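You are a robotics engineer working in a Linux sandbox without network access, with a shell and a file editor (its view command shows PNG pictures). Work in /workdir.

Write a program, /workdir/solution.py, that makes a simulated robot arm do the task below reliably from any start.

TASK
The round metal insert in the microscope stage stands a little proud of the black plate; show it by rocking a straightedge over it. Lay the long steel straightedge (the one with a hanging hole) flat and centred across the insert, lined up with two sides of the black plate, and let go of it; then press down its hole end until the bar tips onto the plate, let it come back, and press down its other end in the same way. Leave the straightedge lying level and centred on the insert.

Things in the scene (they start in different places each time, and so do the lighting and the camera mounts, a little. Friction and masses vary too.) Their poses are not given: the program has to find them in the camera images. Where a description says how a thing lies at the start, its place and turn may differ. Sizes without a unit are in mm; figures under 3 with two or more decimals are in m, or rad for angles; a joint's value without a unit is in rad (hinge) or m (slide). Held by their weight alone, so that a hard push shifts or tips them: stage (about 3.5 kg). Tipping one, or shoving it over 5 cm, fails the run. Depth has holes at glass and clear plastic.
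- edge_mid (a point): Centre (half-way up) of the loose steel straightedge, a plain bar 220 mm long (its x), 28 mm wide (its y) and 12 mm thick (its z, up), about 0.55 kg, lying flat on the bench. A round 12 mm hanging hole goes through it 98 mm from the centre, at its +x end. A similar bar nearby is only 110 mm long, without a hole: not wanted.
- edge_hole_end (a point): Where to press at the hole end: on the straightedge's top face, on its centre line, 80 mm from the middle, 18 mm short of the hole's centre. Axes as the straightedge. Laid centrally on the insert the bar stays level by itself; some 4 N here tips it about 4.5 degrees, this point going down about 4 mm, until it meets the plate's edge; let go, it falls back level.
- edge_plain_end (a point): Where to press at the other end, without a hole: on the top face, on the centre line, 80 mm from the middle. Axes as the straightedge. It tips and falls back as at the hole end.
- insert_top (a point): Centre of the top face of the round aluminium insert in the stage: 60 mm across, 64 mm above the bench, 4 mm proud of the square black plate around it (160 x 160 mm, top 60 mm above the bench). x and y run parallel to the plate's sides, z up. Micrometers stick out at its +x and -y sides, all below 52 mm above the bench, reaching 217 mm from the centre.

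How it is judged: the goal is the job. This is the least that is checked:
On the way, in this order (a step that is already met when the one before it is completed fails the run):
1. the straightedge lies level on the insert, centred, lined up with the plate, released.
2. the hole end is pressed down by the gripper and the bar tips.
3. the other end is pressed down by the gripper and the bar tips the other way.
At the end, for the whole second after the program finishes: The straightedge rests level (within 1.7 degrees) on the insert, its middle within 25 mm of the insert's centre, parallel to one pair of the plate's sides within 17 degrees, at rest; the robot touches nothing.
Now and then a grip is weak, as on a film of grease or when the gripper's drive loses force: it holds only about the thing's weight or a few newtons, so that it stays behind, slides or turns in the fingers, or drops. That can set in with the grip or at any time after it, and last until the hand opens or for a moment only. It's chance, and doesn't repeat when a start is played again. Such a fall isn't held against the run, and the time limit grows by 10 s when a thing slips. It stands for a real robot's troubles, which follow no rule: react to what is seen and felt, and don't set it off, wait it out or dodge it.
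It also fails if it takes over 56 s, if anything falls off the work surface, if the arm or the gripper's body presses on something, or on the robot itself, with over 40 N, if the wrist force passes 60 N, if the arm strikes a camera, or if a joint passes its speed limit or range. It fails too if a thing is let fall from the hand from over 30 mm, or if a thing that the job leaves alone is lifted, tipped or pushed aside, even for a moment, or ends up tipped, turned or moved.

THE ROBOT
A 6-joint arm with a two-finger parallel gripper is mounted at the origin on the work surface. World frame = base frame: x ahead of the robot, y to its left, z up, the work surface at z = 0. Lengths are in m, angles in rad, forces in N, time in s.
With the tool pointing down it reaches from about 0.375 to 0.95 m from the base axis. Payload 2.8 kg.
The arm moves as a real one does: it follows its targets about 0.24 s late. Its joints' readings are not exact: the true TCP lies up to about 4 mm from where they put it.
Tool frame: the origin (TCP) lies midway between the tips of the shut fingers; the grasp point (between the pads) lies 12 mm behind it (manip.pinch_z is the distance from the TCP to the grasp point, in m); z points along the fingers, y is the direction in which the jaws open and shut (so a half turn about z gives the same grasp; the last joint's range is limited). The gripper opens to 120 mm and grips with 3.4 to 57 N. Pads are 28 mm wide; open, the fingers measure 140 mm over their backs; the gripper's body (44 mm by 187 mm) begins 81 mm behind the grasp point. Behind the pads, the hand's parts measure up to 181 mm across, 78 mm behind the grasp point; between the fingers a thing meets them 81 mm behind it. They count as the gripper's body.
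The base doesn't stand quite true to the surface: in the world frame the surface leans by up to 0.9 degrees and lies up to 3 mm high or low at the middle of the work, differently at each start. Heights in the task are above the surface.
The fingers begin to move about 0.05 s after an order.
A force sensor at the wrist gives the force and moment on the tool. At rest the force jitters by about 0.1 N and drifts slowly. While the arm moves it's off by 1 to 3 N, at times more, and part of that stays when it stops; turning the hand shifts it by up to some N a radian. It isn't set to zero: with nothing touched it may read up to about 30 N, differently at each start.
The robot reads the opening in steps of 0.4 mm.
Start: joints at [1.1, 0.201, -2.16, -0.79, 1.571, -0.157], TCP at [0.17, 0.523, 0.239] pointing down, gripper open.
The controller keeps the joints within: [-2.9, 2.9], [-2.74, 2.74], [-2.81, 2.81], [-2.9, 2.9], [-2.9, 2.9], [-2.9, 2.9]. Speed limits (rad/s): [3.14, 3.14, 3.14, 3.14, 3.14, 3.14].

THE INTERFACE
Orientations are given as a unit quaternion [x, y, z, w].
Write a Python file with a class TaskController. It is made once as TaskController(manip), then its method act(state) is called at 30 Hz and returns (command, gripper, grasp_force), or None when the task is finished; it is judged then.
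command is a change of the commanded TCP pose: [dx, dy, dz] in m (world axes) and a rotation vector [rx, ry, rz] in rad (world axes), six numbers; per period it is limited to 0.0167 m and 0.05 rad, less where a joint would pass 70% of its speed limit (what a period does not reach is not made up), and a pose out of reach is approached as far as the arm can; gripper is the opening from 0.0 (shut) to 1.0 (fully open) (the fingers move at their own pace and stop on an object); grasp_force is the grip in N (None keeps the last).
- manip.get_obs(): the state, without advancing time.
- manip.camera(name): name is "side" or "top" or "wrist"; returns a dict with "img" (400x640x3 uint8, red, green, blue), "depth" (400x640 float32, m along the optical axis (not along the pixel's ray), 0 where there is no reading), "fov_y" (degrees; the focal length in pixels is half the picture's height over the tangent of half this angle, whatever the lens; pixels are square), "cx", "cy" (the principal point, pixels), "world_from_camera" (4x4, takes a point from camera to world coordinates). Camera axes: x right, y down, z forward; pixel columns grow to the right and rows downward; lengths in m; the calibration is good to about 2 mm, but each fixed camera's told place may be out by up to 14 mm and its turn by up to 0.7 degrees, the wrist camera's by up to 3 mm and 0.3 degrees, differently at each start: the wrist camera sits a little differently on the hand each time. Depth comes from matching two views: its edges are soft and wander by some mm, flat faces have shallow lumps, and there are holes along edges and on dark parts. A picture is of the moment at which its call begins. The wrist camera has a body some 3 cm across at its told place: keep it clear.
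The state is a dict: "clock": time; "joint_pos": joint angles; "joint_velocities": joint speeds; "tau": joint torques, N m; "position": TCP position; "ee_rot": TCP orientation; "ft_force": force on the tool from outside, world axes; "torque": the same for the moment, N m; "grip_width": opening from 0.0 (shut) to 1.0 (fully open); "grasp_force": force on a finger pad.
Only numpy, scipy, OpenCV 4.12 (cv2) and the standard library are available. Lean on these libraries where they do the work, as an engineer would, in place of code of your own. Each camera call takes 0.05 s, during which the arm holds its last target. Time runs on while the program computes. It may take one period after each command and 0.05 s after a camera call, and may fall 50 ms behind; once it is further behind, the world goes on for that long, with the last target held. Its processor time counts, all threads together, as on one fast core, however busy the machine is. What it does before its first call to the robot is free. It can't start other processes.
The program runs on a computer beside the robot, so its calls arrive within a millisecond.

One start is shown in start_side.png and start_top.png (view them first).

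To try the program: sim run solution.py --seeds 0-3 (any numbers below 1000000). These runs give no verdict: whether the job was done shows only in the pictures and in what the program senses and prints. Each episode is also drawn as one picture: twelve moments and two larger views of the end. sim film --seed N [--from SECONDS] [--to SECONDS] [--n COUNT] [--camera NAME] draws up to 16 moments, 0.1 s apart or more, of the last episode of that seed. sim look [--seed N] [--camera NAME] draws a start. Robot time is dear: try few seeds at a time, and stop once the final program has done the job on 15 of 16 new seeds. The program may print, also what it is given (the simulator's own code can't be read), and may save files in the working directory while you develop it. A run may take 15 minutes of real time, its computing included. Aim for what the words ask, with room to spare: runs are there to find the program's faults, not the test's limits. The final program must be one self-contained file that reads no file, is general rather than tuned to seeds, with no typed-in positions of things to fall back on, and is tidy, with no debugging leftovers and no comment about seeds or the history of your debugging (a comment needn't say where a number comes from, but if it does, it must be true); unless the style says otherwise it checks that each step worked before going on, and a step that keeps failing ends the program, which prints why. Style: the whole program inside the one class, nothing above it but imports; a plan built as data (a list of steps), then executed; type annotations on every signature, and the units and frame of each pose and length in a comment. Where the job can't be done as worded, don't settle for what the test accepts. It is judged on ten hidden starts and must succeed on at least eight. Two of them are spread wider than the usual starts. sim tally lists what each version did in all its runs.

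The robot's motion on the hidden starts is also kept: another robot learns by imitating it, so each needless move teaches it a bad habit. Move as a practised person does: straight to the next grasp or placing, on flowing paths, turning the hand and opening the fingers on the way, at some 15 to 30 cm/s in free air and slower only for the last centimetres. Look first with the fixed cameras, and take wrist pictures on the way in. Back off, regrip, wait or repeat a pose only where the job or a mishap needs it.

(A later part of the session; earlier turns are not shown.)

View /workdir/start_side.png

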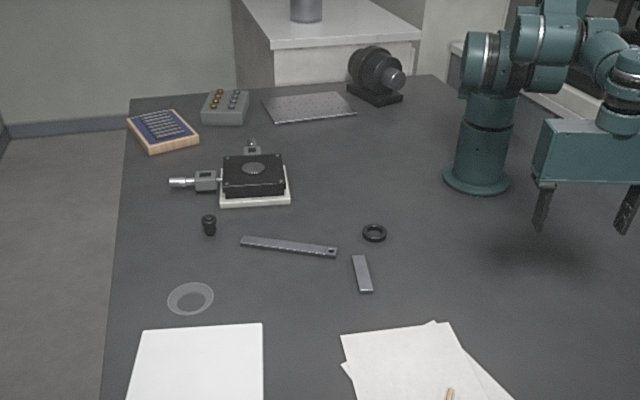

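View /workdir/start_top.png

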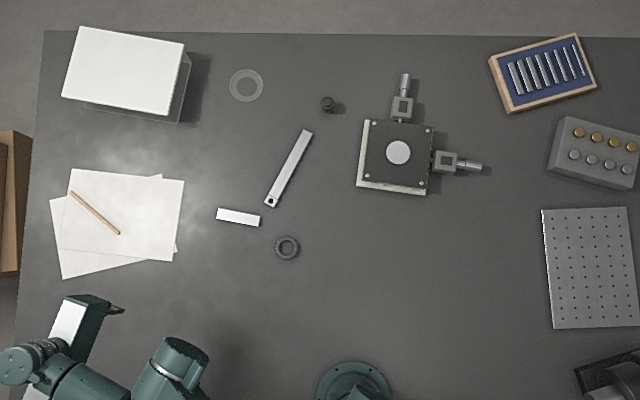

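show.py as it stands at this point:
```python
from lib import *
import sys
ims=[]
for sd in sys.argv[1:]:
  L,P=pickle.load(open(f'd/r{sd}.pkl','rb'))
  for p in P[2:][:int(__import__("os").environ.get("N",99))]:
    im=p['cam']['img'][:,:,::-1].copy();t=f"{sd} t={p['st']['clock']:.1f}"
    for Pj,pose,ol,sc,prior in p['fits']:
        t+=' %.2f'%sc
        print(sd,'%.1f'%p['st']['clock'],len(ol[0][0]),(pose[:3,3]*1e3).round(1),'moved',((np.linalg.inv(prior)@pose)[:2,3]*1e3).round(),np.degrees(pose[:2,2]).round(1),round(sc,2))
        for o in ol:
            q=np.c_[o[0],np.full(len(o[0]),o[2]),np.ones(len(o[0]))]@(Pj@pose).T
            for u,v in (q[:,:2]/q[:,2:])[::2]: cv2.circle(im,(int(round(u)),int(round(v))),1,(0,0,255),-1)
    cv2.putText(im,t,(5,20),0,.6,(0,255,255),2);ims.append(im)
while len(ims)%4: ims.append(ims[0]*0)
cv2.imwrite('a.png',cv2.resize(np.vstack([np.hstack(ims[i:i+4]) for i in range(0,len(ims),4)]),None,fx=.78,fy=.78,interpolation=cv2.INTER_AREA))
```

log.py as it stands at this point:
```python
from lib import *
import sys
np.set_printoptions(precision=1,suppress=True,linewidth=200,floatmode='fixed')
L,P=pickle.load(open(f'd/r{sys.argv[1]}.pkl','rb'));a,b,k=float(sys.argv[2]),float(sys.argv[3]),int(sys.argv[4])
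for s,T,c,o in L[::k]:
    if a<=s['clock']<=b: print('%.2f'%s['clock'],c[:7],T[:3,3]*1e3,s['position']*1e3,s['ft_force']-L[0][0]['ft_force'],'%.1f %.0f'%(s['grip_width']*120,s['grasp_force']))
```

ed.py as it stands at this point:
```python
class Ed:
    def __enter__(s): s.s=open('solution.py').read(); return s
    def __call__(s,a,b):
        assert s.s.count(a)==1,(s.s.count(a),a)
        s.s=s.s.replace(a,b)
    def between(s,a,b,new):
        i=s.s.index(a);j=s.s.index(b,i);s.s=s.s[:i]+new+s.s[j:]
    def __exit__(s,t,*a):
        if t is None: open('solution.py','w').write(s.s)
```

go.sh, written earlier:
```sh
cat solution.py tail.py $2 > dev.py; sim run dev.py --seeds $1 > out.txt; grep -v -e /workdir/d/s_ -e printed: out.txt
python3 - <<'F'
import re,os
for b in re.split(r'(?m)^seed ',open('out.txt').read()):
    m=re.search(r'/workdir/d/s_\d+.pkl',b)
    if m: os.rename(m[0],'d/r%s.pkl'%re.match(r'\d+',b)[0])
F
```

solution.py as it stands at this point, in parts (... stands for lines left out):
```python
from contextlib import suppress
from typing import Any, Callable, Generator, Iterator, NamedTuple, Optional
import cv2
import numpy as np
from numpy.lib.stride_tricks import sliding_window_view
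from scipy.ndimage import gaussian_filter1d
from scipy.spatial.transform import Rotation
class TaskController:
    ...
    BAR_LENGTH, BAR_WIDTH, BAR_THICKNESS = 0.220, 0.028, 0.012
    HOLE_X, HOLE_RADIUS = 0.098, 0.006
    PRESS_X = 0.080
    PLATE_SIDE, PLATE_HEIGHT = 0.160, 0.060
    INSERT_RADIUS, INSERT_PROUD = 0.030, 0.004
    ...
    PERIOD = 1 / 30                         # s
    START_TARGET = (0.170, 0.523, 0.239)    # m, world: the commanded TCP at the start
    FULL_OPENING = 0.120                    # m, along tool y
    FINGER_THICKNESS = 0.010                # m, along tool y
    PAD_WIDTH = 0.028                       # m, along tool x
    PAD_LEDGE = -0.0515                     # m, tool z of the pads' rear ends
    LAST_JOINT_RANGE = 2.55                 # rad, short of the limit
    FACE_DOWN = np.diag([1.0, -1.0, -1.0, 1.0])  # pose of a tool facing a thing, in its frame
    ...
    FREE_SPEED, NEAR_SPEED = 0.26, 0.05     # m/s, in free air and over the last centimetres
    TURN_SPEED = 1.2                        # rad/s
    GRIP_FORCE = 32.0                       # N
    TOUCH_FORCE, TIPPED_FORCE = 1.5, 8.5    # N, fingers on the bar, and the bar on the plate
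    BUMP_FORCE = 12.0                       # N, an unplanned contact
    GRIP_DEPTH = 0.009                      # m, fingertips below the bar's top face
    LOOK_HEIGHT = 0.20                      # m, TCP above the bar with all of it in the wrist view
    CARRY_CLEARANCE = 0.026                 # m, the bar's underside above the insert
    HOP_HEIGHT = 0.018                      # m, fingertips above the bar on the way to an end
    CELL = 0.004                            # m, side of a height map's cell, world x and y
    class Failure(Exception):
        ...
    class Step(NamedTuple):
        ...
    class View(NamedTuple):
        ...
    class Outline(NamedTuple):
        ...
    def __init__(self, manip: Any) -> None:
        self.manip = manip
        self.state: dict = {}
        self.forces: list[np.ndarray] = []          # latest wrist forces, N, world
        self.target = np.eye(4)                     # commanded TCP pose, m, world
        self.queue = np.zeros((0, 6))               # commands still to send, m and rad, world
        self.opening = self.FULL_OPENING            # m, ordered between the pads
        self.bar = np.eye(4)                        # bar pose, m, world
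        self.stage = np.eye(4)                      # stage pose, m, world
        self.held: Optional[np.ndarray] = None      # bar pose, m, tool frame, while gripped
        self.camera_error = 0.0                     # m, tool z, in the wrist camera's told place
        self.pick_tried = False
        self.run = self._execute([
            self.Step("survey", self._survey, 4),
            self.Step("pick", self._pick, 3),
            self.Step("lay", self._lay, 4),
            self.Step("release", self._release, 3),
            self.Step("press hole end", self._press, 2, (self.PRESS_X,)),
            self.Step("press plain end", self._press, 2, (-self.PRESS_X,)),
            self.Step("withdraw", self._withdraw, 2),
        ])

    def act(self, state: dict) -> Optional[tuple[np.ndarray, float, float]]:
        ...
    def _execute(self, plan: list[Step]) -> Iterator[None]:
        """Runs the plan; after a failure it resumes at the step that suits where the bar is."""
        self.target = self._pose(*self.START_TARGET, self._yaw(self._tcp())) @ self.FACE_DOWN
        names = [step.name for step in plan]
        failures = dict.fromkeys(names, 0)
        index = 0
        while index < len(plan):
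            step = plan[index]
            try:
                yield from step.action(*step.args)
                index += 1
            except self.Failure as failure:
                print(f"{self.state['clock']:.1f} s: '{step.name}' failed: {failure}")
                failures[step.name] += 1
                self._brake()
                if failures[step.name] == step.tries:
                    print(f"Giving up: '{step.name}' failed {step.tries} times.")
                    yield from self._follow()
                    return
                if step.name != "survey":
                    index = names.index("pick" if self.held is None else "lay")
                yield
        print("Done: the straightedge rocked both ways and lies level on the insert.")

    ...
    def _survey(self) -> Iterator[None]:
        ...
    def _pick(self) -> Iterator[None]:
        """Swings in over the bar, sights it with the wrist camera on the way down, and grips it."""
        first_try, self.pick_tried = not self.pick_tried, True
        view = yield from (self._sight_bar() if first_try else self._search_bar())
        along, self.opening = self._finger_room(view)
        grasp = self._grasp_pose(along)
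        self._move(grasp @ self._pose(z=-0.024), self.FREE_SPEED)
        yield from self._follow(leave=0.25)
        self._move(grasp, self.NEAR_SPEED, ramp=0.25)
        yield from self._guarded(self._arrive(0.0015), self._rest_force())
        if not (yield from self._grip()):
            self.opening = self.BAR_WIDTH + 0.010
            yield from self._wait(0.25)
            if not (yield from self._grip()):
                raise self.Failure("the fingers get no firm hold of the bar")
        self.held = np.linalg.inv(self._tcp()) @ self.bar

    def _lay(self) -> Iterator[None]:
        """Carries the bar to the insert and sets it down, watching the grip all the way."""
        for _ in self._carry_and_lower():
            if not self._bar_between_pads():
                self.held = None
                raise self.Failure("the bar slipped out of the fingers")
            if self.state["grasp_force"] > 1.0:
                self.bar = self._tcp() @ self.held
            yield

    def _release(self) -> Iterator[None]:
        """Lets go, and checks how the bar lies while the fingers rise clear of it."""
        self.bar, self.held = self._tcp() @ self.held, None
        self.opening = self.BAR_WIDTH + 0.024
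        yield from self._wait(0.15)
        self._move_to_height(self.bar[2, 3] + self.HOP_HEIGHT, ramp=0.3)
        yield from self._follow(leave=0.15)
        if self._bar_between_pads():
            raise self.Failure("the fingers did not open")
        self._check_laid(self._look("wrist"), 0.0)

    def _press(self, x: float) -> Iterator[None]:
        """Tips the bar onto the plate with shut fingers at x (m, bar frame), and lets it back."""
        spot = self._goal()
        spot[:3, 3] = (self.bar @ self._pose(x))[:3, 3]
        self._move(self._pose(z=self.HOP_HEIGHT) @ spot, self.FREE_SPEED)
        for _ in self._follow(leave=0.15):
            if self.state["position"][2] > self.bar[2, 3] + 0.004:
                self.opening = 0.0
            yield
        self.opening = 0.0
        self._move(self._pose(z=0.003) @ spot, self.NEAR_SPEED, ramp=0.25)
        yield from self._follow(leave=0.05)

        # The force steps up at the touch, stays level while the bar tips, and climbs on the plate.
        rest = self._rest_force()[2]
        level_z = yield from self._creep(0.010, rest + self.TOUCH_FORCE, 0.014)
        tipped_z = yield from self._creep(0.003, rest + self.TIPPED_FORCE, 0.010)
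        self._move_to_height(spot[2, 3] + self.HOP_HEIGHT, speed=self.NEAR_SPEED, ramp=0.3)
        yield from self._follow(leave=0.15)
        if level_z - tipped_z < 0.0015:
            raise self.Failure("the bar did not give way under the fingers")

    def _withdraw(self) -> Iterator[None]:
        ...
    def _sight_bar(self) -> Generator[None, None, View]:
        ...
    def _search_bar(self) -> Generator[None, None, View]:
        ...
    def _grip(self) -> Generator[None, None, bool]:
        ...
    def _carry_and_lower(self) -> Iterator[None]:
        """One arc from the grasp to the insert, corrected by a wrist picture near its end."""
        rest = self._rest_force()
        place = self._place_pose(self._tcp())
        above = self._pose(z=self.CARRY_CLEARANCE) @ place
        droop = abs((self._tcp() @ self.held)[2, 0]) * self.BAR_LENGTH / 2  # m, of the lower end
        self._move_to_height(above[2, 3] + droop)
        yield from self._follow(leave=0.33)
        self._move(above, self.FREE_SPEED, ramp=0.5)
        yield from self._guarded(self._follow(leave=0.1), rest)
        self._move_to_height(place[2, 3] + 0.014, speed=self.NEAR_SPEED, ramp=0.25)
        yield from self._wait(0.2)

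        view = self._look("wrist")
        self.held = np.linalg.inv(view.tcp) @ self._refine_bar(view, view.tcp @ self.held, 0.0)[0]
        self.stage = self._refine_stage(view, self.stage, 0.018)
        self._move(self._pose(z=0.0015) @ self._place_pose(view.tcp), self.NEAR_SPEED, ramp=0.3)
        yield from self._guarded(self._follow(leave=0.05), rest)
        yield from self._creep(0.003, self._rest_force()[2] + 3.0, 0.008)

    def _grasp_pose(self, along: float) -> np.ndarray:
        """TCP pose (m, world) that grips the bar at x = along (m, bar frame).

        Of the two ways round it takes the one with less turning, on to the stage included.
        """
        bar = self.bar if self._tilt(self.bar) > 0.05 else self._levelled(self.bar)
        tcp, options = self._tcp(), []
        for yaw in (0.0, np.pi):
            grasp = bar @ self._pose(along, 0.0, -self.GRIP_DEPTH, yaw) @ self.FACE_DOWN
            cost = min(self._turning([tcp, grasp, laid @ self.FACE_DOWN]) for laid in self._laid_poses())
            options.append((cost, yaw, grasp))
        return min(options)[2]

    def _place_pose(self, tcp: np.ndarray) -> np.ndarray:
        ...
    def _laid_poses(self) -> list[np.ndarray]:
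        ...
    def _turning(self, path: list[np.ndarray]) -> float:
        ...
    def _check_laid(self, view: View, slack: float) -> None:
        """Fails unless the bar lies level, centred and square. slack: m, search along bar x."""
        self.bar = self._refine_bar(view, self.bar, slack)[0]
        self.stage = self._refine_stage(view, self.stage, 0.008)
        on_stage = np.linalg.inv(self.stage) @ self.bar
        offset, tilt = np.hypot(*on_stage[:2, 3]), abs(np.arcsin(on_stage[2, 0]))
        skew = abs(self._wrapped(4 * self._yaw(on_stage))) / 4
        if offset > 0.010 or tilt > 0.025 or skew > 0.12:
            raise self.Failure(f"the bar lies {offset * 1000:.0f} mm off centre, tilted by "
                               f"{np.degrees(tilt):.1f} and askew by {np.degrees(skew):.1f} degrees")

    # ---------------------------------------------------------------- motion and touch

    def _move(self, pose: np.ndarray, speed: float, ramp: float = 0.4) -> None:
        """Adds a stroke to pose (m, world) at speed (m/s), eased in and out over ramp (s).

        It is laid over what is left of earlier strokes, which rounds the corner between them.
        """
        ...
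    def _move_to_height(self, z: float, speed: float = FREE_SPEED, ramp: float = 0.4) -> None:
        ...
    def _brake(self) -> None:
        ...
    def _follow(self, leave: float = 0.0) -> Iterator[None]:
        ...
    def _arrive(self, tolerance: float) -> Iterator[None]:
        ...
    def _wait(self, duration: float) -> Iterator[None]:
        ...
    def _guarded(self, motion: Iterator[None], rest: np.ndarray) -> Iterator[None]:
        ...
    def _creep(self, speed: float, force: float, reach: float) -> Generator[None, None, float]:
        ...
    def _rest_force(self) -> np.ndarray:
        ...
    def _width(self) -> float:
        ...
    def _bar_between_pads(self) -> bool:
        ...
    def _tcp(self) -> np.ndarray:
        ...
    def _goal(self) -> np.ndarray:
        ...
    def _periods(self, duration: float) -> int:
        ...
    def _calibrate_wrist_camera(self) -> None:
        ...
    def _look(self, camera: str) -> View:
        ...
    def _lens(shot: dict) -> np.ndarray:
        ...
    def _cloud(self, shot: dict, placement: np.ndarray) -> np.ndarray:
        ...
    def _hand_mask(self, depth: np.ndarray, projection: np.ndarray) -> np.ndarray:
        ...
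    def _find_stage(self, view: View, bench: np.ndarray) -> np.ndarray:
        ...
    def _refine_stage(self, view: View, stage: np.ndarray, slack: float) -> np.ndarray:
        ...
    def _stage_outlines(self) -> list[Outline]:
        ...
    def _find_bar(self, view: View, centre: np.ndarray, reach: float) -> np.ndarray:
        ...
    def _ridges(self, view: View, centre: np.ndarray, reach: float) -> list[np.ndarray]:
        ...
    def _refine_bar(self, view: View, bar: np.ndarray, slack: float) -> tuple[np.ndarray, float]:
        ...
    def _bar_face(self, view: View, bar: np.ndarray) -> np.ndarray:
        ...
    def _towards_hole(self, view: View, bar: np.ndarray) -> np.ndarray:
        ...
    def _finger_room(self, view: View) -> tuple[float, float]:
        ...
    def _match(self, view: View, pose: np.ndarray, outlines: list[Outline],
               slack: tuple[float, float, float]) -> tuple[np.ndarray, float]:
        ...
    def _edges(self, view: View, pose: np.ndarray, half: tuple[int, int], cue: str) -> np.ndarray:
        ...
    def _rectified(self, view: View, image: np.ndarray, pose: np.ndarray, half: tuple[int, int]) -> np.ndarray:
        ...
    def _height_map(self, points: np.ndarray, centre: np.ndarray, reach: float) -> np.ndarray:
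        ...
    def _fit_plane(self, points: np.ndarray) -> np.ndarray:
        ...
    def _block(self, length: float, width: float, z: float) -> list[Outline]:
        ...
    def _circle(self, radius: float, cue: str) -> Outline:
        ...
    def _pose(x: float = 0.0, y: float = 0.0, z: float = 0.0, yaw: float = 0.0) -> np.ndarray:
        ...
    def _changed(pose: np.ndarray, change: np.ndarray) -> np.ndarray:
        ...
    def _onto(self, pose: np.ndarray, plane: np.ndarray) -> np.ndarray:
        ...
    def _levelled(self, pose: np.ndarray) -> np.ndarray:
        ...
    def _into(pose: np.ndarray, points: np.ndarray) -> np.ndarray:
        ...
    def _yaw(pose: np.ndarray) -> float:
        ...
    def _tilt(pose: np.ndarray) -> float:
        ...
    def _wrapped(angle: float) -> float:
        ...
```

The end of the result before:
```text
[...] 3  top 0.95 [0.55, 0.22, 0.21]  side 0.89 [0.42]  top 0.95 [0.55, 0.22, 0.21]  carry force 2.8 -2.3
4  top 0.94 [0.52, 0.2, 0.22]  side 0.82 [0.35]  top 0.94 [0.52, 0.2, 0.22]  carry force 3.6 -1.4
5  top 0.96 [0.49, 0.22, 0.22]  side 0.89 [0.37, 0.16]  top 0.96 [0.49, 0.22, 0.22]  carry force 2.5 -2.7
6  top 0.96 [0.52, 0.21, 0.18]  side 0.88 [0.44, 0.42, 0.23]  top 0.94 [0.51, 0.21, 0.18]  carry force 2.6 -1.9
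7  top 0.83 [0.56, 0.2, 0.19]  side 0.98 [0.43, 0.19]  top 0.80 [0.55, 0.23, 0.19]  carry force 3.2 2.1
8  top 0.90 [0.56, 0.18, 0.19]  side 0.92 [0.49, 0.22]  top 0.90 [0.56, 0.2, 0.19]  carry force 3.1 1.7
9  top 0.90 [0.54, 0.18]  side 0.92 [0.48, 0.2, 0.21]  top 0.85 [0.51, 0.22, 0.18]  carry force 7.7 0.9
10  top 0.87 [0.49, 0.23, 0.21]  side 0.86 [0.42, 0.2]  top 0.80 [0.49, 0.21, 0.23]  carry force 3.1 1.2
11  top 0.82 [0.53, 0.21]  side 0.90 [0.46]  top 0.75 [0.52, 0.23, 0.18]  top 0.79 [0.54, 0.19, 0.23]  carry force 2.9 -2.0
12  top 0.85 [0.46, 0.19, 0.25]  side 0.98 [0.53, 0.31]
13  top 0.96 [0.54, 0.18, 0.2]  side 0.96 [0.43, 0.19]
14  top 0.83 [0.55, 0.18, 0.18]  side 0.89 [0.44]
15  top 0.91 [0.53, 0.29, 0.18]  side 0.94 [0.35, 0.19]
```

```bash
cd /workdir; cat > drop.py <<'E'
    n=0; over=False
    def hack(s,st,r):
        if r is None or s.cur!='lay' and not s.n: return r
        if not hasattr(s,'D'):
            x,y=s.P[1]['fits'][0][1][:2,3]
            tab={(.561,-.228):(.15,4),(.614,-.144):(.125,4),(.627,-.177):(9,0),(.618,-.111):(9,14),(.628,-.058):(.09,4),(.497,-.144):(.012,4)}
            s.D,s.K=tab[min(tab,key=lambda k:abs(k[0]-x)+abs(k[1]-y))]
        if s.n or np.hypot(*(st['position']-s.stage[:3,3])[:2])<s.D: s.n+=1
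        if s.n==1: print('DROP',s.D,s.K,st['clock'])
        if 0<s.n<s.K: return r[0],.27,r[2]
        if r[1]>0: s.over=True
        if s.K==0 and not s.over: return r[0],r[1],3.4
        return r
E
for s in 0 2 12-15; do bash go.sh $s drop.py; done; N=4 python3 show.py 0 2 12 13 14 15 >/dev/null
```

View /workdir/a.png

```text
seed 0: ran (27.57 s, 0.17 s of it while the program computed)
  peaks (forces smoothed over 0.04 s; joint_speed as a share of its limit): {'wrist_N': 11.87, 'joint_speed': 0.26}
    DROP 0.15 4 6.825
    7.1 s: 'lay' failed: the bar slipped out of the fingers
    11.8 s: 'lay' failed: the bar slipped out of the fingers
    Done: the straightedge rocked both ways and lies level on the insert.
    lay 17.74-18.54 dz-0.0 | LAID [ 0.9 -0.3 12. ] tilt0.1 skew0.4 | press h 20.09-20.69 dz-0.8 | press h 20.69-21.23 dz-3.9 | press p 23.19-23.79 dz-1.0 | press p 23.79-24.62 dz-3.9 | LAID [ 0.9 -1.3 12.1] tilt-0.0 skew-0.4
seed 0 drawn, picture: /workdir/pics/film_31_0.png
1 run
seed 2: ran (23.82 s, 0.19 s of it while the program computed)
  peaks (forces smoothed over 0.04 s; joint_speed as a share of its limit): {'wrist_N': 12.83, 'joint_speed': 0.24}
    DROP 0.125 4 6.875
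    7.1 s: 'lay' failed: the bar slipped out of the fingers
    Done: the straightedge rocked both ways and lies level on the insert.
    lay 13.53-14.46 dz-0.3 | LAID [ 1.  -1.3 11.9] tilt-0.0 skew-0.9 | press h 16.01-16.61 dz-1.1 | press h 16.61-17.31 dz-4.3 | press p 19.27-19.91 dz-1.0 | press p 19.91-20.84 dz-4.0 | LAID [ 1.  -2.3 11.9] tilt-0.0 skew-0.9
seed 2 drawn, picture: /workdir/pics/film_32_2.png
1 run
seed 12: ran (22.21 s, 0.17 s of it while the program computed)
  peaks (forces smoothed over 0.04 s; joint_speed as a share of its limit): {'wrist_N': 11.85, 'joint_speed': 0.22}
    DROP 9 0 4.0917
    4.6 s: 'lay' failed: the bar slipped out of the fingers
    Done: the straightedge rocked both ways and lies level on the insert.
    lay 11.74-12.57 dz-0.1 | LAID [-0.6 -2.2 11.9] tilt-0.0 skew0.8 | press h 14.12-14.79 dz-0.5 | press h 14.79-15.82 dz-3.8 | press p 17.82-18.43 dz-1.3 | press p 18.43-19.19 dz-4.6 | LAID [-0.6 -2.2 11.9] tilt0.0 skew1.3
seed 13: ran (22.18 s, 0.18 s of it while the program computed)
  peaks (forces smoothed over 0.04 s; joint_speed as a share of its limit): {'wrist_N': 11.69, 'joint_speed': 0.27}
    DROP 9 14 4.9
    5.1 s: 'lay' failed: the bar slipped out of the fingers
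    Done: the straightedge rocked both ways and lies level on the insert.
    lay 11.58-12.52 dz-0.2 | LAID [-0.1 -0.6 11.9] tilt-0.0 skew-0.4 | press h 14.07-14.77 dz-1.4 | press h 14.77-15.50 dz-4.4 | press p 17.50-18.07 dz-0.6 | press p 18.07-19.20 dz-3.9 | LAID [-2.1  0.4 11.9] tilt-0.1 skew-1.3
seed 14: ran (22.15 s, 0.18 s of it while the program computed)
  peaks (forces smoothed over 0.04 s; joint_speed as a share of its limit): {'wrist_N': 11.58, 'joint_speed': 0.2}
    DROP 0.09 4 6.2667
    6.5 s: 'lay' failed: the bar slipped out of the fingers
    Done: the straightedge rocked both ways and lies level on the insert.
    lay 11.82-12.72 dz-0.1 | LAID [ 2.5 -1.1 11.9] tilt-0.0 skew1.8 | press h 14.27-14.90 dz-0.4 | press h 14.90-15.83 dz-3.7 | press p 17.83-18.47 dz-1.7 | press p 18.47-19.13 dz-4.7 | LAID [ 3.5 -1.  11.9] tilt-0.0 skew2.7
seed 15: ran (25.86 s, 0.17 s of it while the program computed)
  peaks (forces smoothed over 0.04 s; joint_speed as a share of its limit): {'wrist_N': 12.55, 'joint_speed': 0.36}
    DROP 0.012 4 6.425
    6.6 s: 'lay' failed: the bar slipped out of the fingers
    10.7 s: 'lay' failed: the bar slipped out of the fingers
    Done: the straightedge rocked both ways and lies level on the insert.
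    lay 15.69-16.52 dz-0.2 | LAID [-0.2 -0.2 11.9] tilt0.1 skew0.0 | press h 18.07-18.74 dz-1.7 | press h 18.74-19.64 dz-4.9 | press p 21.64-22.21 dz-0.1 | press p 22.21-22.91 dz-3.3 | LAID [ 0.9 -0.3 11.8] tilt-0.0 skew0.5
seed 12 drawn, picture: /workdir/pics/film_36_12.png
seed 13 drawn, picture: /workdir/pics/film_36_13.png
seed 14 drawn, picture: /workdir/pics/film_36_14.png
seed 15 drawn, picture: /workdir/pics/film_36_15.png
4 run
```

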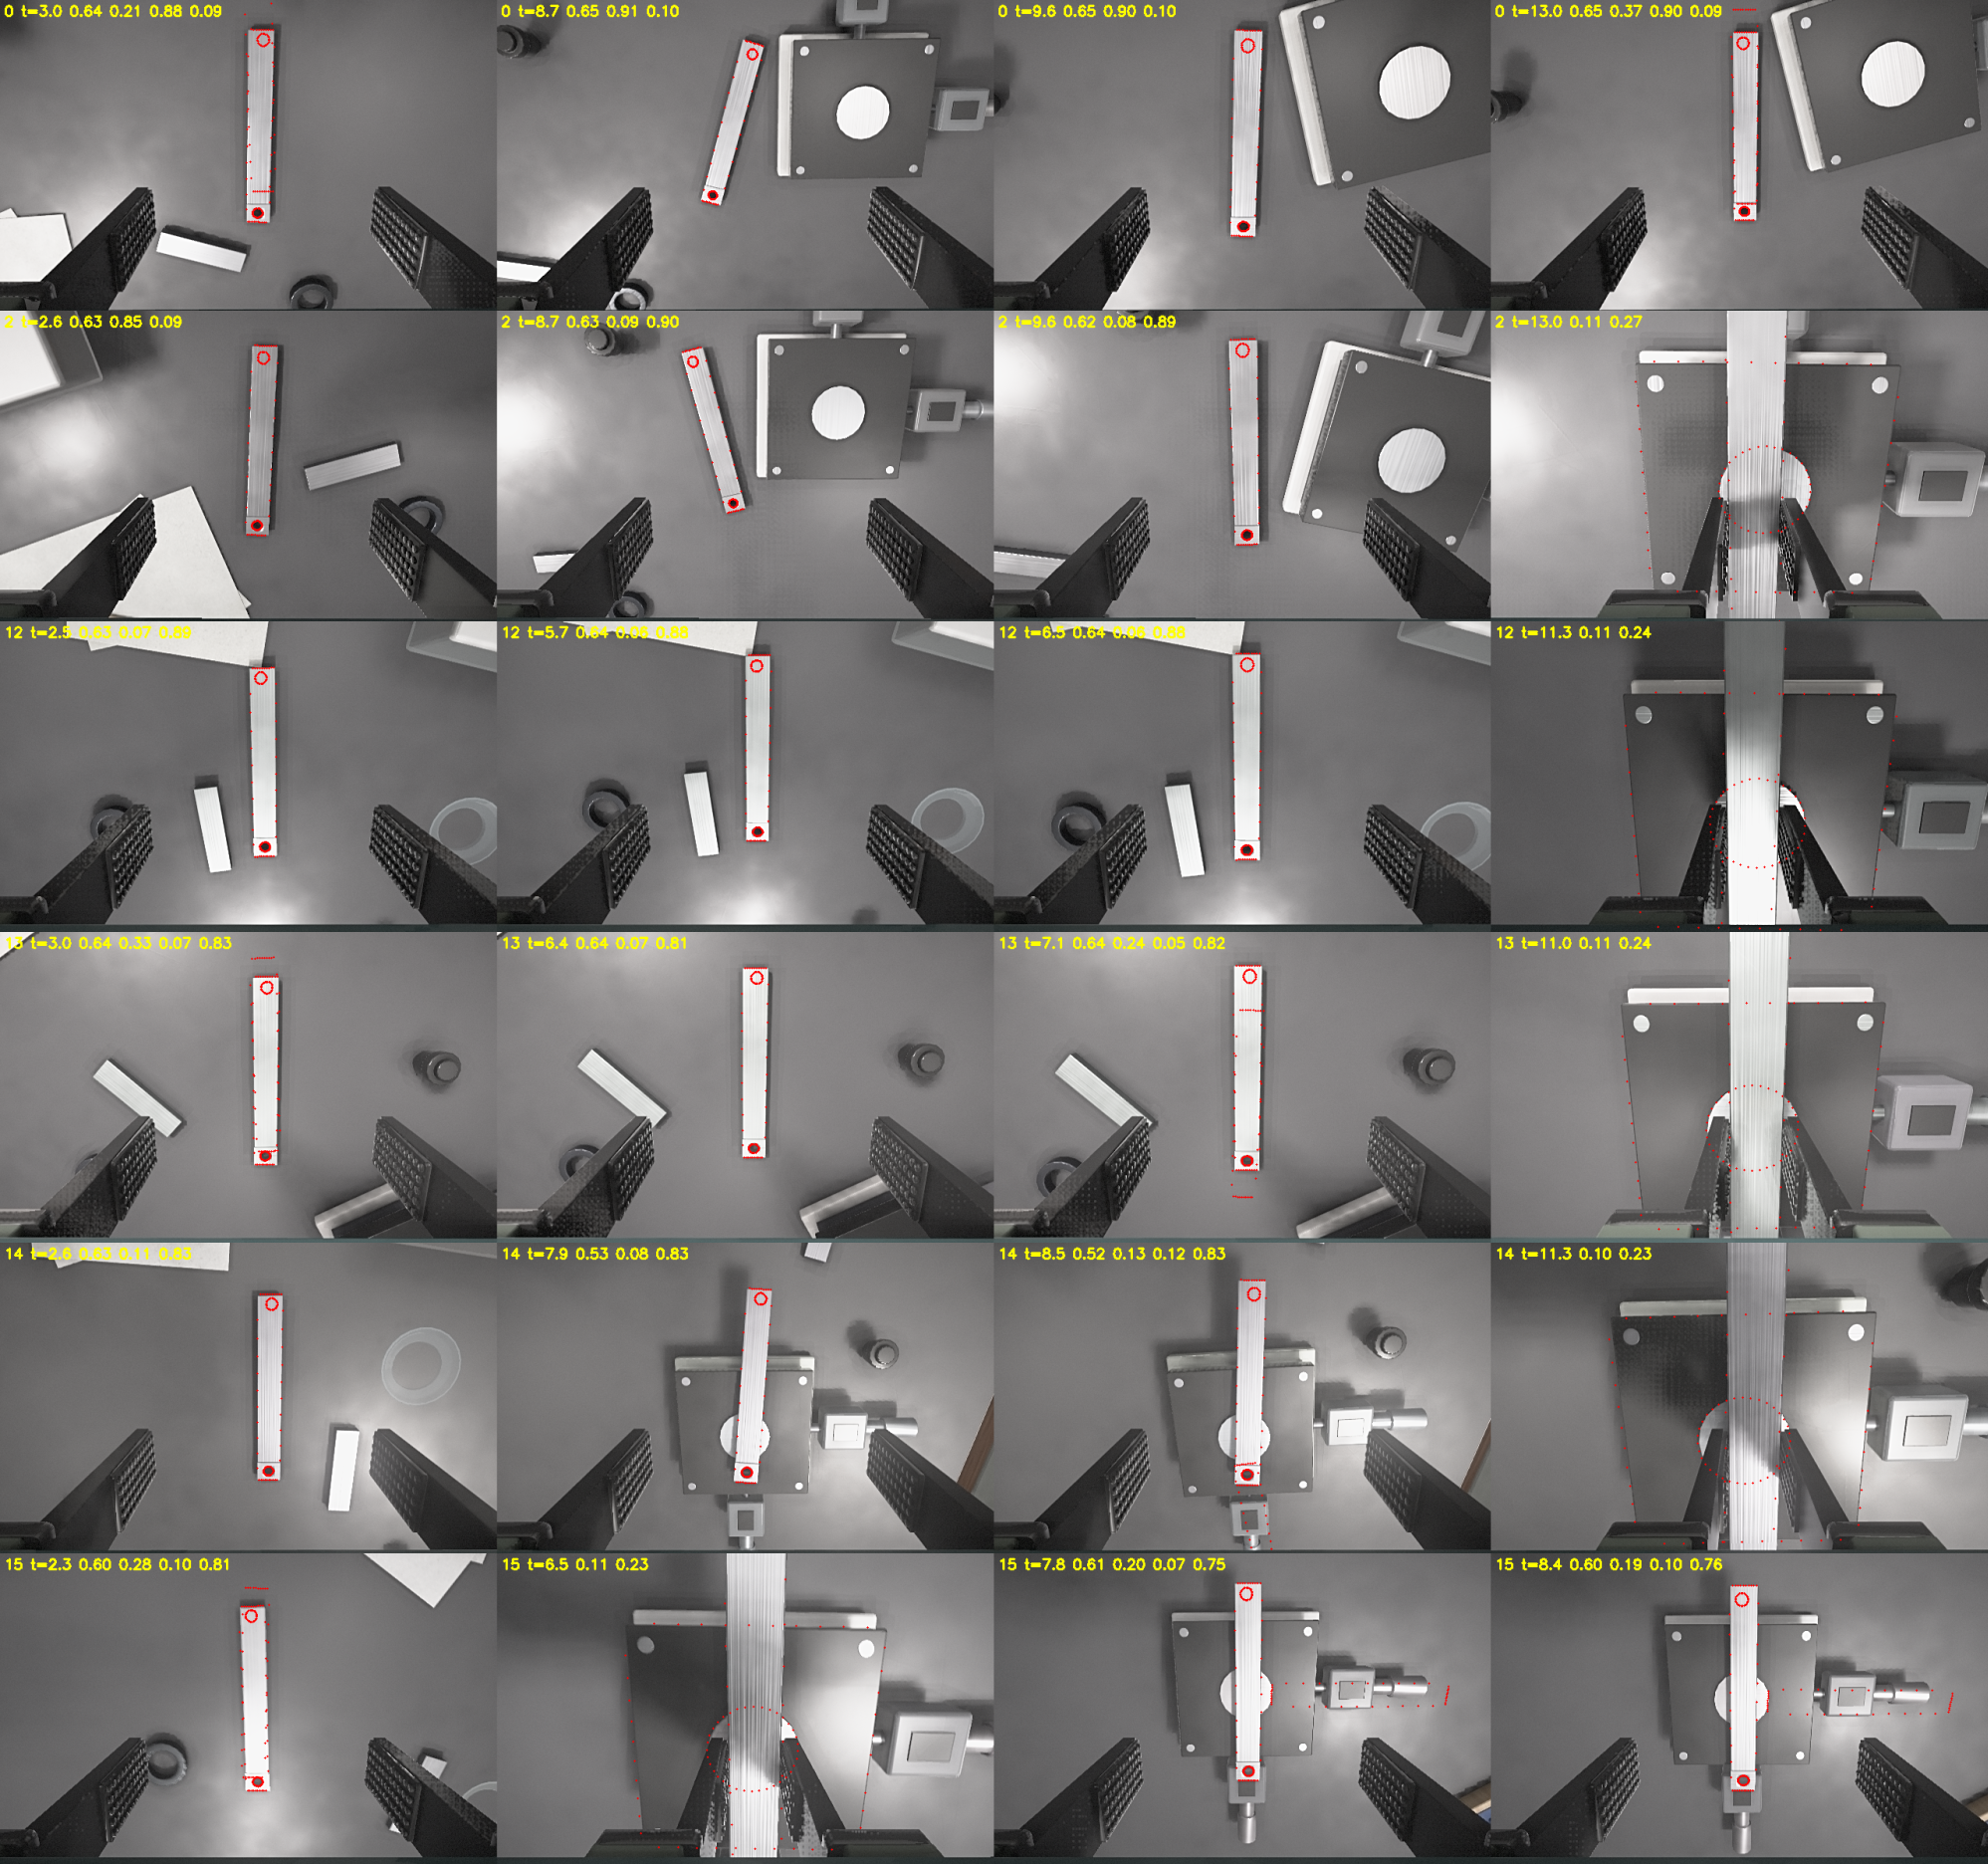

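```bash
cd /workdir; python3 log.py 0 10.8 11.9 1; echo; python3 log.py 15 9.7 10.8 1; python3 show.py 0 15 | awk '$3==80 && $NF>0.45'
```

```text
10.82 pick [577.7 -79.5  10.0] [575.7 -78.9  22.5] [ 2.8 -6.8  0.1] 56.2 0
10.86 pick [577.7 -79.5   8.6] [576.2 -79.0  20.8] [ 2.5 -6.2  0.1] 56.2 0
10.89 pick [577.7 -79.5   7.4] [576.5 -79.1  19.2] [ 3.4 -6.2  0.2] 56.2 0
10.93 pick [577.7 -79.5   6.6] [576.7 -79.1  17.5] [ 3.2 -6.5 -0.3] 56.2 0
10.96 pick [577.7 -79.5   6.2] [576.9 -79.2  15.9] [ 3.7 -5.7 -0.4] 56.2 0
10.99 pick [577.7 -79.5   6.0] [577.0 -79.2  14.3] [ 3.0 -5.9 -0.3] 56.2 0
11.03 pick [577.7 -79.5   5.9] [577.1 -79.2  12.7] [ 3.3 -6.4  0.2] 56.2 0
11.06 pick [577.7 -79.5   5.9] [577.1 -79.2  11.2] [ 3.3 -5.7  0.0] 56.2 0
11.09 pick [577.7 -79.5   5.9] [577.1 -79.2   9.9] [ 3.0 -6.6 -0.4] 56.2 0
11.12 pick [577.7 -79.5   5.9] [577.1 -79.2   8.9] [ 2.4 -6.2 -0.2] 56.2 0
11.16 pick [577.7 -79.5   5.9] [577.1 -79.2   8.0] [ 2.3 -5.5 -0.5] 56.2 0
11.19 pick [577.7 -79.5   5.9] [577.2 -79.2   7.4] [ 2.4 -5.6 -0.5] 56.2 0
11.22 pick [577.7 -79.5   5.9] [577.3 -79.3   6.9] [ 2.8 -5.8 -0.2] 56.2 0
11.26 pick [577.7 -79.5   5.9] [577.4 -79.3   6.6] [ 2.5 -6.2 -0.1] 56.2 0
11.29 pick [577.7 -79.5   5.9] [577.4 -79.3   6.4] [ 2.4 -6.0 -0.2] 55.1 0
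11.32 pick [577.7 -79.5   5.9] [577.5 -79.3   6.2] [ 2.3 -6.0 -0.2] 50.0 0
11.36 pick [577.7 -79.5   5.9] [577.5 -79.3   6.1] [ 2.5 -5.9 -0.2] 42.3 0
11.39 pick [577.7 -79.5   5.9] [577.6 -79.3   6.0] [ 2.5 -5.9 -0.1] 33.9 0
11.43 lay [577.7 -79.5   6.0] [577.9 -78.8   6.0] [ 3.4 -5.4 -0.9] 27.7 32
11.46 lay [577.7 -79.5   6.3] [577.8 -79.2   6.0] [ 2.4 -6.1  0.7] 27.7 32
11.49 lay [577.7 -79.5   7.2] [577.8 -79.3   6.0] [ 1.1 -4.8  2.6] 27.7 32
11.53 lay [577.7 -79.5   8.9] [577.8 -79.3   6.0] [ 1.1 -5.4  2.6] 27.7 32
11.56 lay [577.7 -79.5  11.7] [577.8 -79.3   6.0] [ 1.4 -5.7  2.6] 27.7 32
11.59 lay [577.7 -79.5  15.6] [577.8 -79.3   6.0] [ 1.1 -5.0  3.0] 27.7 32
11.62 lay [577.7 -79.5  20.8] [577.8 -79.3   6.0] [ 1.6 -5.2  2.6] 27.7 32
11.66 lay [577.7 -79.5  27.0] [577.8 -79.3   6.0] [ 2.3 -5.8  1.3] 27.7 32
11.69 lay [577.7 -79.5  34.1] [577.8 -79.3   6.0] [ 3.1 -5.7  0.4] 27.7 32
11.72 lay [577.7 -79.5  41.7] [577.5 -79.3   6.0] [ 4.3 -6.3 -4.0] 27.7 32
11.76 lay [577.7 -79.5  49.6] [576.5 -79.2   6.8] [ 2.1 -6.4 -5.4] 27.7 32
11.79 lay [577.7 -79.5  57.4] [576.7 -79.2   9.4] [ 1.2 -6.3 -5.7] 27.4 32
11.82 lay [577.7 -79.5  57.4] [578.1 -79.6  14.2] [ 0.8 -6.8 -0.6] 23.0 0
11.86 pick [577.7 -79.5  57.5] [580.0 -80.1  20.6] [ 1.7 -7.2  0.0] 11.3 0
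11.89 pick [577.7 -79.5  57.9] [581.4 -80.5  27.0] [ 4.0 -7.5 -0.7] 5.5 0

9.71 pick [ 500.2 -145.4   66.1] [ 501.1 -144.8   78.5] [-0.3  0.2  0.9] 56.2 0
9.74 pick [ 500.2 -145.4   65.3] [ 501.0 -144.8   76.8] [-0.3  0.1  0.8] 56.2 0
9.78 pick [ 500.2 -145.4   64.8] [ 500.9 -144.7   75.0] [-0.2 -0.6  0.5] 56.2 0
9.81 pick [ 500.2 -145.4   64.7] [ 500.9 -144.7   73.3] [ 0.6 -0.3  0.8] 56.2 0
9.84 pick [ 500.2 -145.4   64.6] [ 500.8 -144.7   71.7] [0.3 0.6 0.9] 56.2 0
9.88 pick [ 500.2 -145.4   64.6] [ 500.6 -144.6   70.2] [0.1 0.4 0.8] 56.2 0
9.91 pick [ 500.2 -145.4   64.6] [ 500.5 -144.5   68.8] [0.1 0.7 1.0] 56.2 0
9.94 pick [ 500.2 -145.4   64.6] [ 500.3 -144.5   67.7] [0.1 0.7 0.9] 56.2 0
9.97 pick [ 500.2 -145.4   64.6] [ 500.3 -144.4   66.9] [0.3 0.8 1.1] 56.2 0
10.01 pick [ 500.2 -145.4   64.6] [ 500.2 -144.4   66.2] [0.3 0.8 0.8] 56.2 0
10.04 pick [ 500.2 -145.4   64.6] [ 500.2 -144.4   65.7] [0.4 0.7 1.2] 56.2 0
10.07 pick [ 500.2 -145.4   64.6] [ 500.2 -144.6   65.4] [0.3 0.5 1.5] 56.2 0
10.11 pick [ 500.2 -145.4   64.6] [ 500.2 -144.8   65.1] [-0.4  0.2  1.6] 55.1 0
10.14 pick [ 500.2 -145.4   64.6] [ 500.2 -144.9   64.9] [-0.4  0.3  1.5] 50.0 0
10.18 pick [ 500.2 -145.4   64.6] [ 500.1 -145.0   64.8] [-0.2  0.4  1.2] 42.3 0
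10.21 pick [ 500.2 -145.4   64.6] [ 500.1 -145.1   64.7] [-0.1  0.5  1.2] 33.9 0
10.24 lay [ 500.2 -145.4   64.7] [ 500.2 -145.2   64.6] [-0.9  1.0  3.8] 27.7 32
10.28 lay [ 500.2 -145.4   65.1] [ 500.2 -145.2   64.6] [-0.4  0.7  2.6] 27.7 32
10.31 lay [ 500.2 -145.4   66.0] [ 500.2 -145.2   64.6] [-1.1  1.1  3.5] 27.7 32
10.34 lay [ 500.2 -145.4   67.8] [ 500.2 -145.2   64.6] [-1.5  1.5  4.2] 27.7 32
10.38 lay [ 500.2 -145.4   70.4] [ 500.2 -145.2   64.6] [-1.7  1.4  4.5] 27.7 32
10.41 lay [ 500.2 -145.4   73.8] [ 500.2 -145.2   64.6] [-1.5  1.4  4.3] 27.7 32
10.44 lay [ 500.1 -145.5   77.6] [ 500.2 -145.2   64.6] [-1.5  1.4  3.8] 27.7 32
10.47 lay [ 500.0 -145.6   81.4] [ 500.2 -145.2   64.6] [-0.6  1.0  2.8] 27.7 32
10.51 lay [ 499.7 -145.8   84.7] [ 500.2 -145.2   64.6] [ 1.1  0.3 -0.4] 27.7 32
10.54 lay [ 499.4 -146.1   87.3] [ 499.7 -145.1   64.7] [ 1.0  0.3 -2.9] 27.7 32
10.57 lay [ 498.9 -146.5   89.0] [ 498.7 -144.8   65.5] [-0.2  0.5 -2.9] 27.7 32
10.61 lay [ 498.4 -147.0   89.9] [ 498.2 -144.5   67.5] [-0.6  0.8 -3.1] 27.4 32
10.64 lay [ 497.9 -147.4   90.2] [ 498.3 -144.5   70.3] [-1.0  1.9  1.8] 25.9 32
10.68 lay [ 497.5 -147.8   90.2] [ 499.5 -145.3   74.7] [-0.3  0.6 -0.2] 13.5 0
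10.71 pick [ 497.1 -148.1   90.3] [ 500.6 -146.1   78.4] [ 1.4 -0.1  1.9] 6.6 0
10.74 pick [ 496.9 -148.4   90.6] [ 500.4 -146.4   81.1] [ 0.0 -0.1  1.4] 3.3 0
10.78 pick [ 496.7 -148.6   91.6] [ 499.9 -146.5   83.2] [-0.1  0.7  1.2] 3.3 0
0 3.0 80 [601.3 186.2  17. ] moved [ 1. -2.] [-0.1  0. ] 0.64
0 8.7 80 [577.2 -80.3  14.8] moved [1. 3.] [-0.1  0. ] 0.65
0 9.6 80 [577.7 -79.5  14.9] moved [ 0. -1.] [ 0.1 -0.1] 0.65
0 13.0 80 [576.1 -80.7  14.9] moved [-0.  1.] [ 0.1 -0. ] 0.65
0 13.8 80 [576.1 -80.7  14.9] moved [0. 0.] [ 0. -0.] 0.64
15 2.3 80 [422.6 253.4  14. ] moved [1. 0.] [ 0.1 -0.1] 0.6
15 7.8 80 [ 500.2 -145.4   73.7] moved [2. 2.] [-0.1 -0.2] 0.61
15 8.4 80 [ 500.2 -145.4   73.6] moved [4. 4.] [-0.1 -0.3] 0.6
15 11.9 80 [ 498.4 -144.8   73.7] moved [4. 4.] [-0.1 -0.3] 0.6
15 12.6 80 [ 498.4 -144.8   73.7] moved [0. 0.] [-0.  -0.2] 0.61
```

```bash
cd /workdir; python3 - <<'E'
from ed import Ed
with Ed() as r:
    r("        along, self.opening = self._finger_room(view)\n","        if self._laying_fault() is None:\n            return  # a mishap has left the bar just where it belongs\n        along, self.opening = self._finger_room(view)\n")
    r("        for _ in self._carry_and_lower():\n","        if self.held is None:\n            return\n        for _ in self._carry_and_lower():\n")
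    r("        self.bar, self.held = self._tcp() @ self.held, None\n","        if self.held is None:\n            return\n        self.bar, self.held = self._tcp() @ self.held, None\n")
    r("        self.pick_tried = False\n","        self.recovering = False                     # the running step follows a failure\n")
    r("""        first_try, self.pick_tried = not self.pick_tried, True
        view = yield from (self._sight_bar() if first_try else self._search_bar())
""","""        view = yield from (self._search_bar() if self.recovering else self._sight_bar())
""")
    r("                index += 1\n","                self.recovering = False\n                index += 1\n")
    r("                self._brake()\n","                self.recovering = True\n                self._brake()\n")
    r("""        rest = self._rest_force()
        place =""","""        rest = self._rest_force()
        if self.recovering:
            yield from self._follow()
            self._measure_held(self._look("wrist"))
        place =""")
    r("        self.held = np.linalg.inv(view.tcp) @ self._refine_bar(view, view.tcp @ self.held, 0.0)[0]\n","        self._measure_held(view)\n")
    r("    def _grasp_pose(",'''    def _measure_held(self, view: View) -> None:
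        """Measures how the bar sits in the fingers, in which it may have sunk or turned."""
        self.held = np.linalg.inv(view.tcp) @ self._refine_bar(view, view.tcp @ self.held, 0.0)[0]

    def _grasp_pose(''')
    r.between("        on_stage = np","    # ---------------------------------------------------------------- motion",'''        fault = self._laying_fault()
        if fault is not None:
            raise self.Failure(fault)

    def _laying_fault(self) -> Optional[str]:
        """What is wrong with how the bar lies on the insert, if anything."""
        on_stage = np.linalg.inv(self.stage) @ self.bar  # bar pose, m, stage frame
        offset, tilt = np.hypot(*on_stage[:2, 3]), abs(np.arcsin(on_stage[2, 0]))  # m, rad
        skew = abs(self._wrapped(4 * self._yaw(on_stage))) / 4  # rad
        if offset < 0.010 and tilt < 0.025 and skew < 0.12:
            return None
        return (f"the bar lies {offset * 1000:.0f} mm off centre, tilted by "
                f"{np.degrees(tilt):.1f} and askew by {np.degrees(skew):.1f} degrees")

''')
E
cat > drop.py <<'E'
    n=0
    def cfg(s):
        x,y=s.P[1]['fits'][0][1][:2,3]
        tab={(.561,-.228):(.3,5,.015),(.627,-.177):(.35,7,.02),(.497,-.144):(.008,4,0)}
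        return tab[min(tab,key=lambda k:abs(k[0]-x)+abs(k[1]-y))]
    def _finger_room(s,v):
        a,o=super()._finger_room(v)
        return (a if s.n else s.cfg()[2]),o
    def _measure_held(s,v):
        super()._measure_held(v); print('held',s.held[:3,3].round(4),np.degrees(s.held[2,0]).round(1))
    def hack(s,st,r):
        if r is None or s.cur!='lay' and not s.n: return r
        D,K,a=s.cfg()
        if s.n or np.hypot(*(st['position']-s.stage[:3,3])[:2])<D: s.n+=1
        if s.n==1: print('DROP',D,K,st['clock'])
        if 0<s.n<K: return (r[0],0,6.) if a else (r[0],.27,r[2])
        return r
E
for s in 0 12 15; do bash go.sh $s drop.py; done
```

```text
seed 0: ran (18.4 s, 0.17 s of it while the program computed)
  peaks (forces smoothed over 0.04 s; joint_speed as a share of its limit): {'wrist_N': 13.84, 'joint_speed': 0.23}
    DROP 0.3 5 6.35
    held [ 0.0157  0.0025 -0.007 ] -6.7
    Done: the straightedge rocked both ways and lies level on the insert.
    lay 8.10-9.00 dz-0.2 | LAID [-0.1 -0.4 12. ] tilt0.0 skew0.0 | press h 10.48-10.92 dz0.8 | press h 10.92-12.08 dz-4.4 | press p 14.05-14.48 dz0.7 | press p 14.48-15.42 dz-2.2 | LAID [-0.1 -0.4 12. ] tilt-0.0 skew0.0
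seed 0 drawn, picture: /workdir/pics/film_37_0.png
1 run
seed 12: ran (18.22 s, 0.15 s of it while the program computed)
  peaks (forces smoothed over 0.04 s; joint_speed as a share of its limit): {'wrist_N': 11.84, 'joint_speed': 0.22}
    DROP 0.35 7 5.8
    held [ 0.0198  0.0019 -0.0021] -13.3
    Done: the straightedge rocked both ways and lies level on the insert.
    lay 7.82-8.68 dz0.0 | LAID [ 0.8 -0.4 11.9] tilt-0.1 skew0.0 | press h 10.13-10.53 dz2.3 | press h 10.53-12.07 dz-3.0 | press p 14.07-14.43 dz1.4 | press p 14.43-15.23 dz-1.9 | LAID [ 1.8 -2.4 11.9] tilt0.1 skew1.3
seed 12 drawn, picture: /workdir/pics/film_38_12.png
1 run
seed 15: ran (17.84 s, 0.16 s of it while the program computed)
  peaks (forces smoothed over 0.04 s; joint_speed as a share of its limit): {'wrist_N': 13.26, 'joint_speed': 0.36}
    held [-0.0002  0.0001 -0.0077] 0.0
    DROP 0.008 4 6.4417
    6.7 s: 'lay' failed: the bar slipped out of the fingers
    Done: the straightedge rocked both ways and lies level on the insert.
    press h 9.99-10.72 dz-2.5 | press h 10.72-11.49 dz-5.4 | press p 13.49-14.22 dz-1.6 | press p 14.22-14.86 dz-4.5 | LAID [ 3.8 -1.7 11.9] tilt0.1 skew0.6
seed 15 drawn, picture: /workdir/pics/film_39_15.png
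1 run
```

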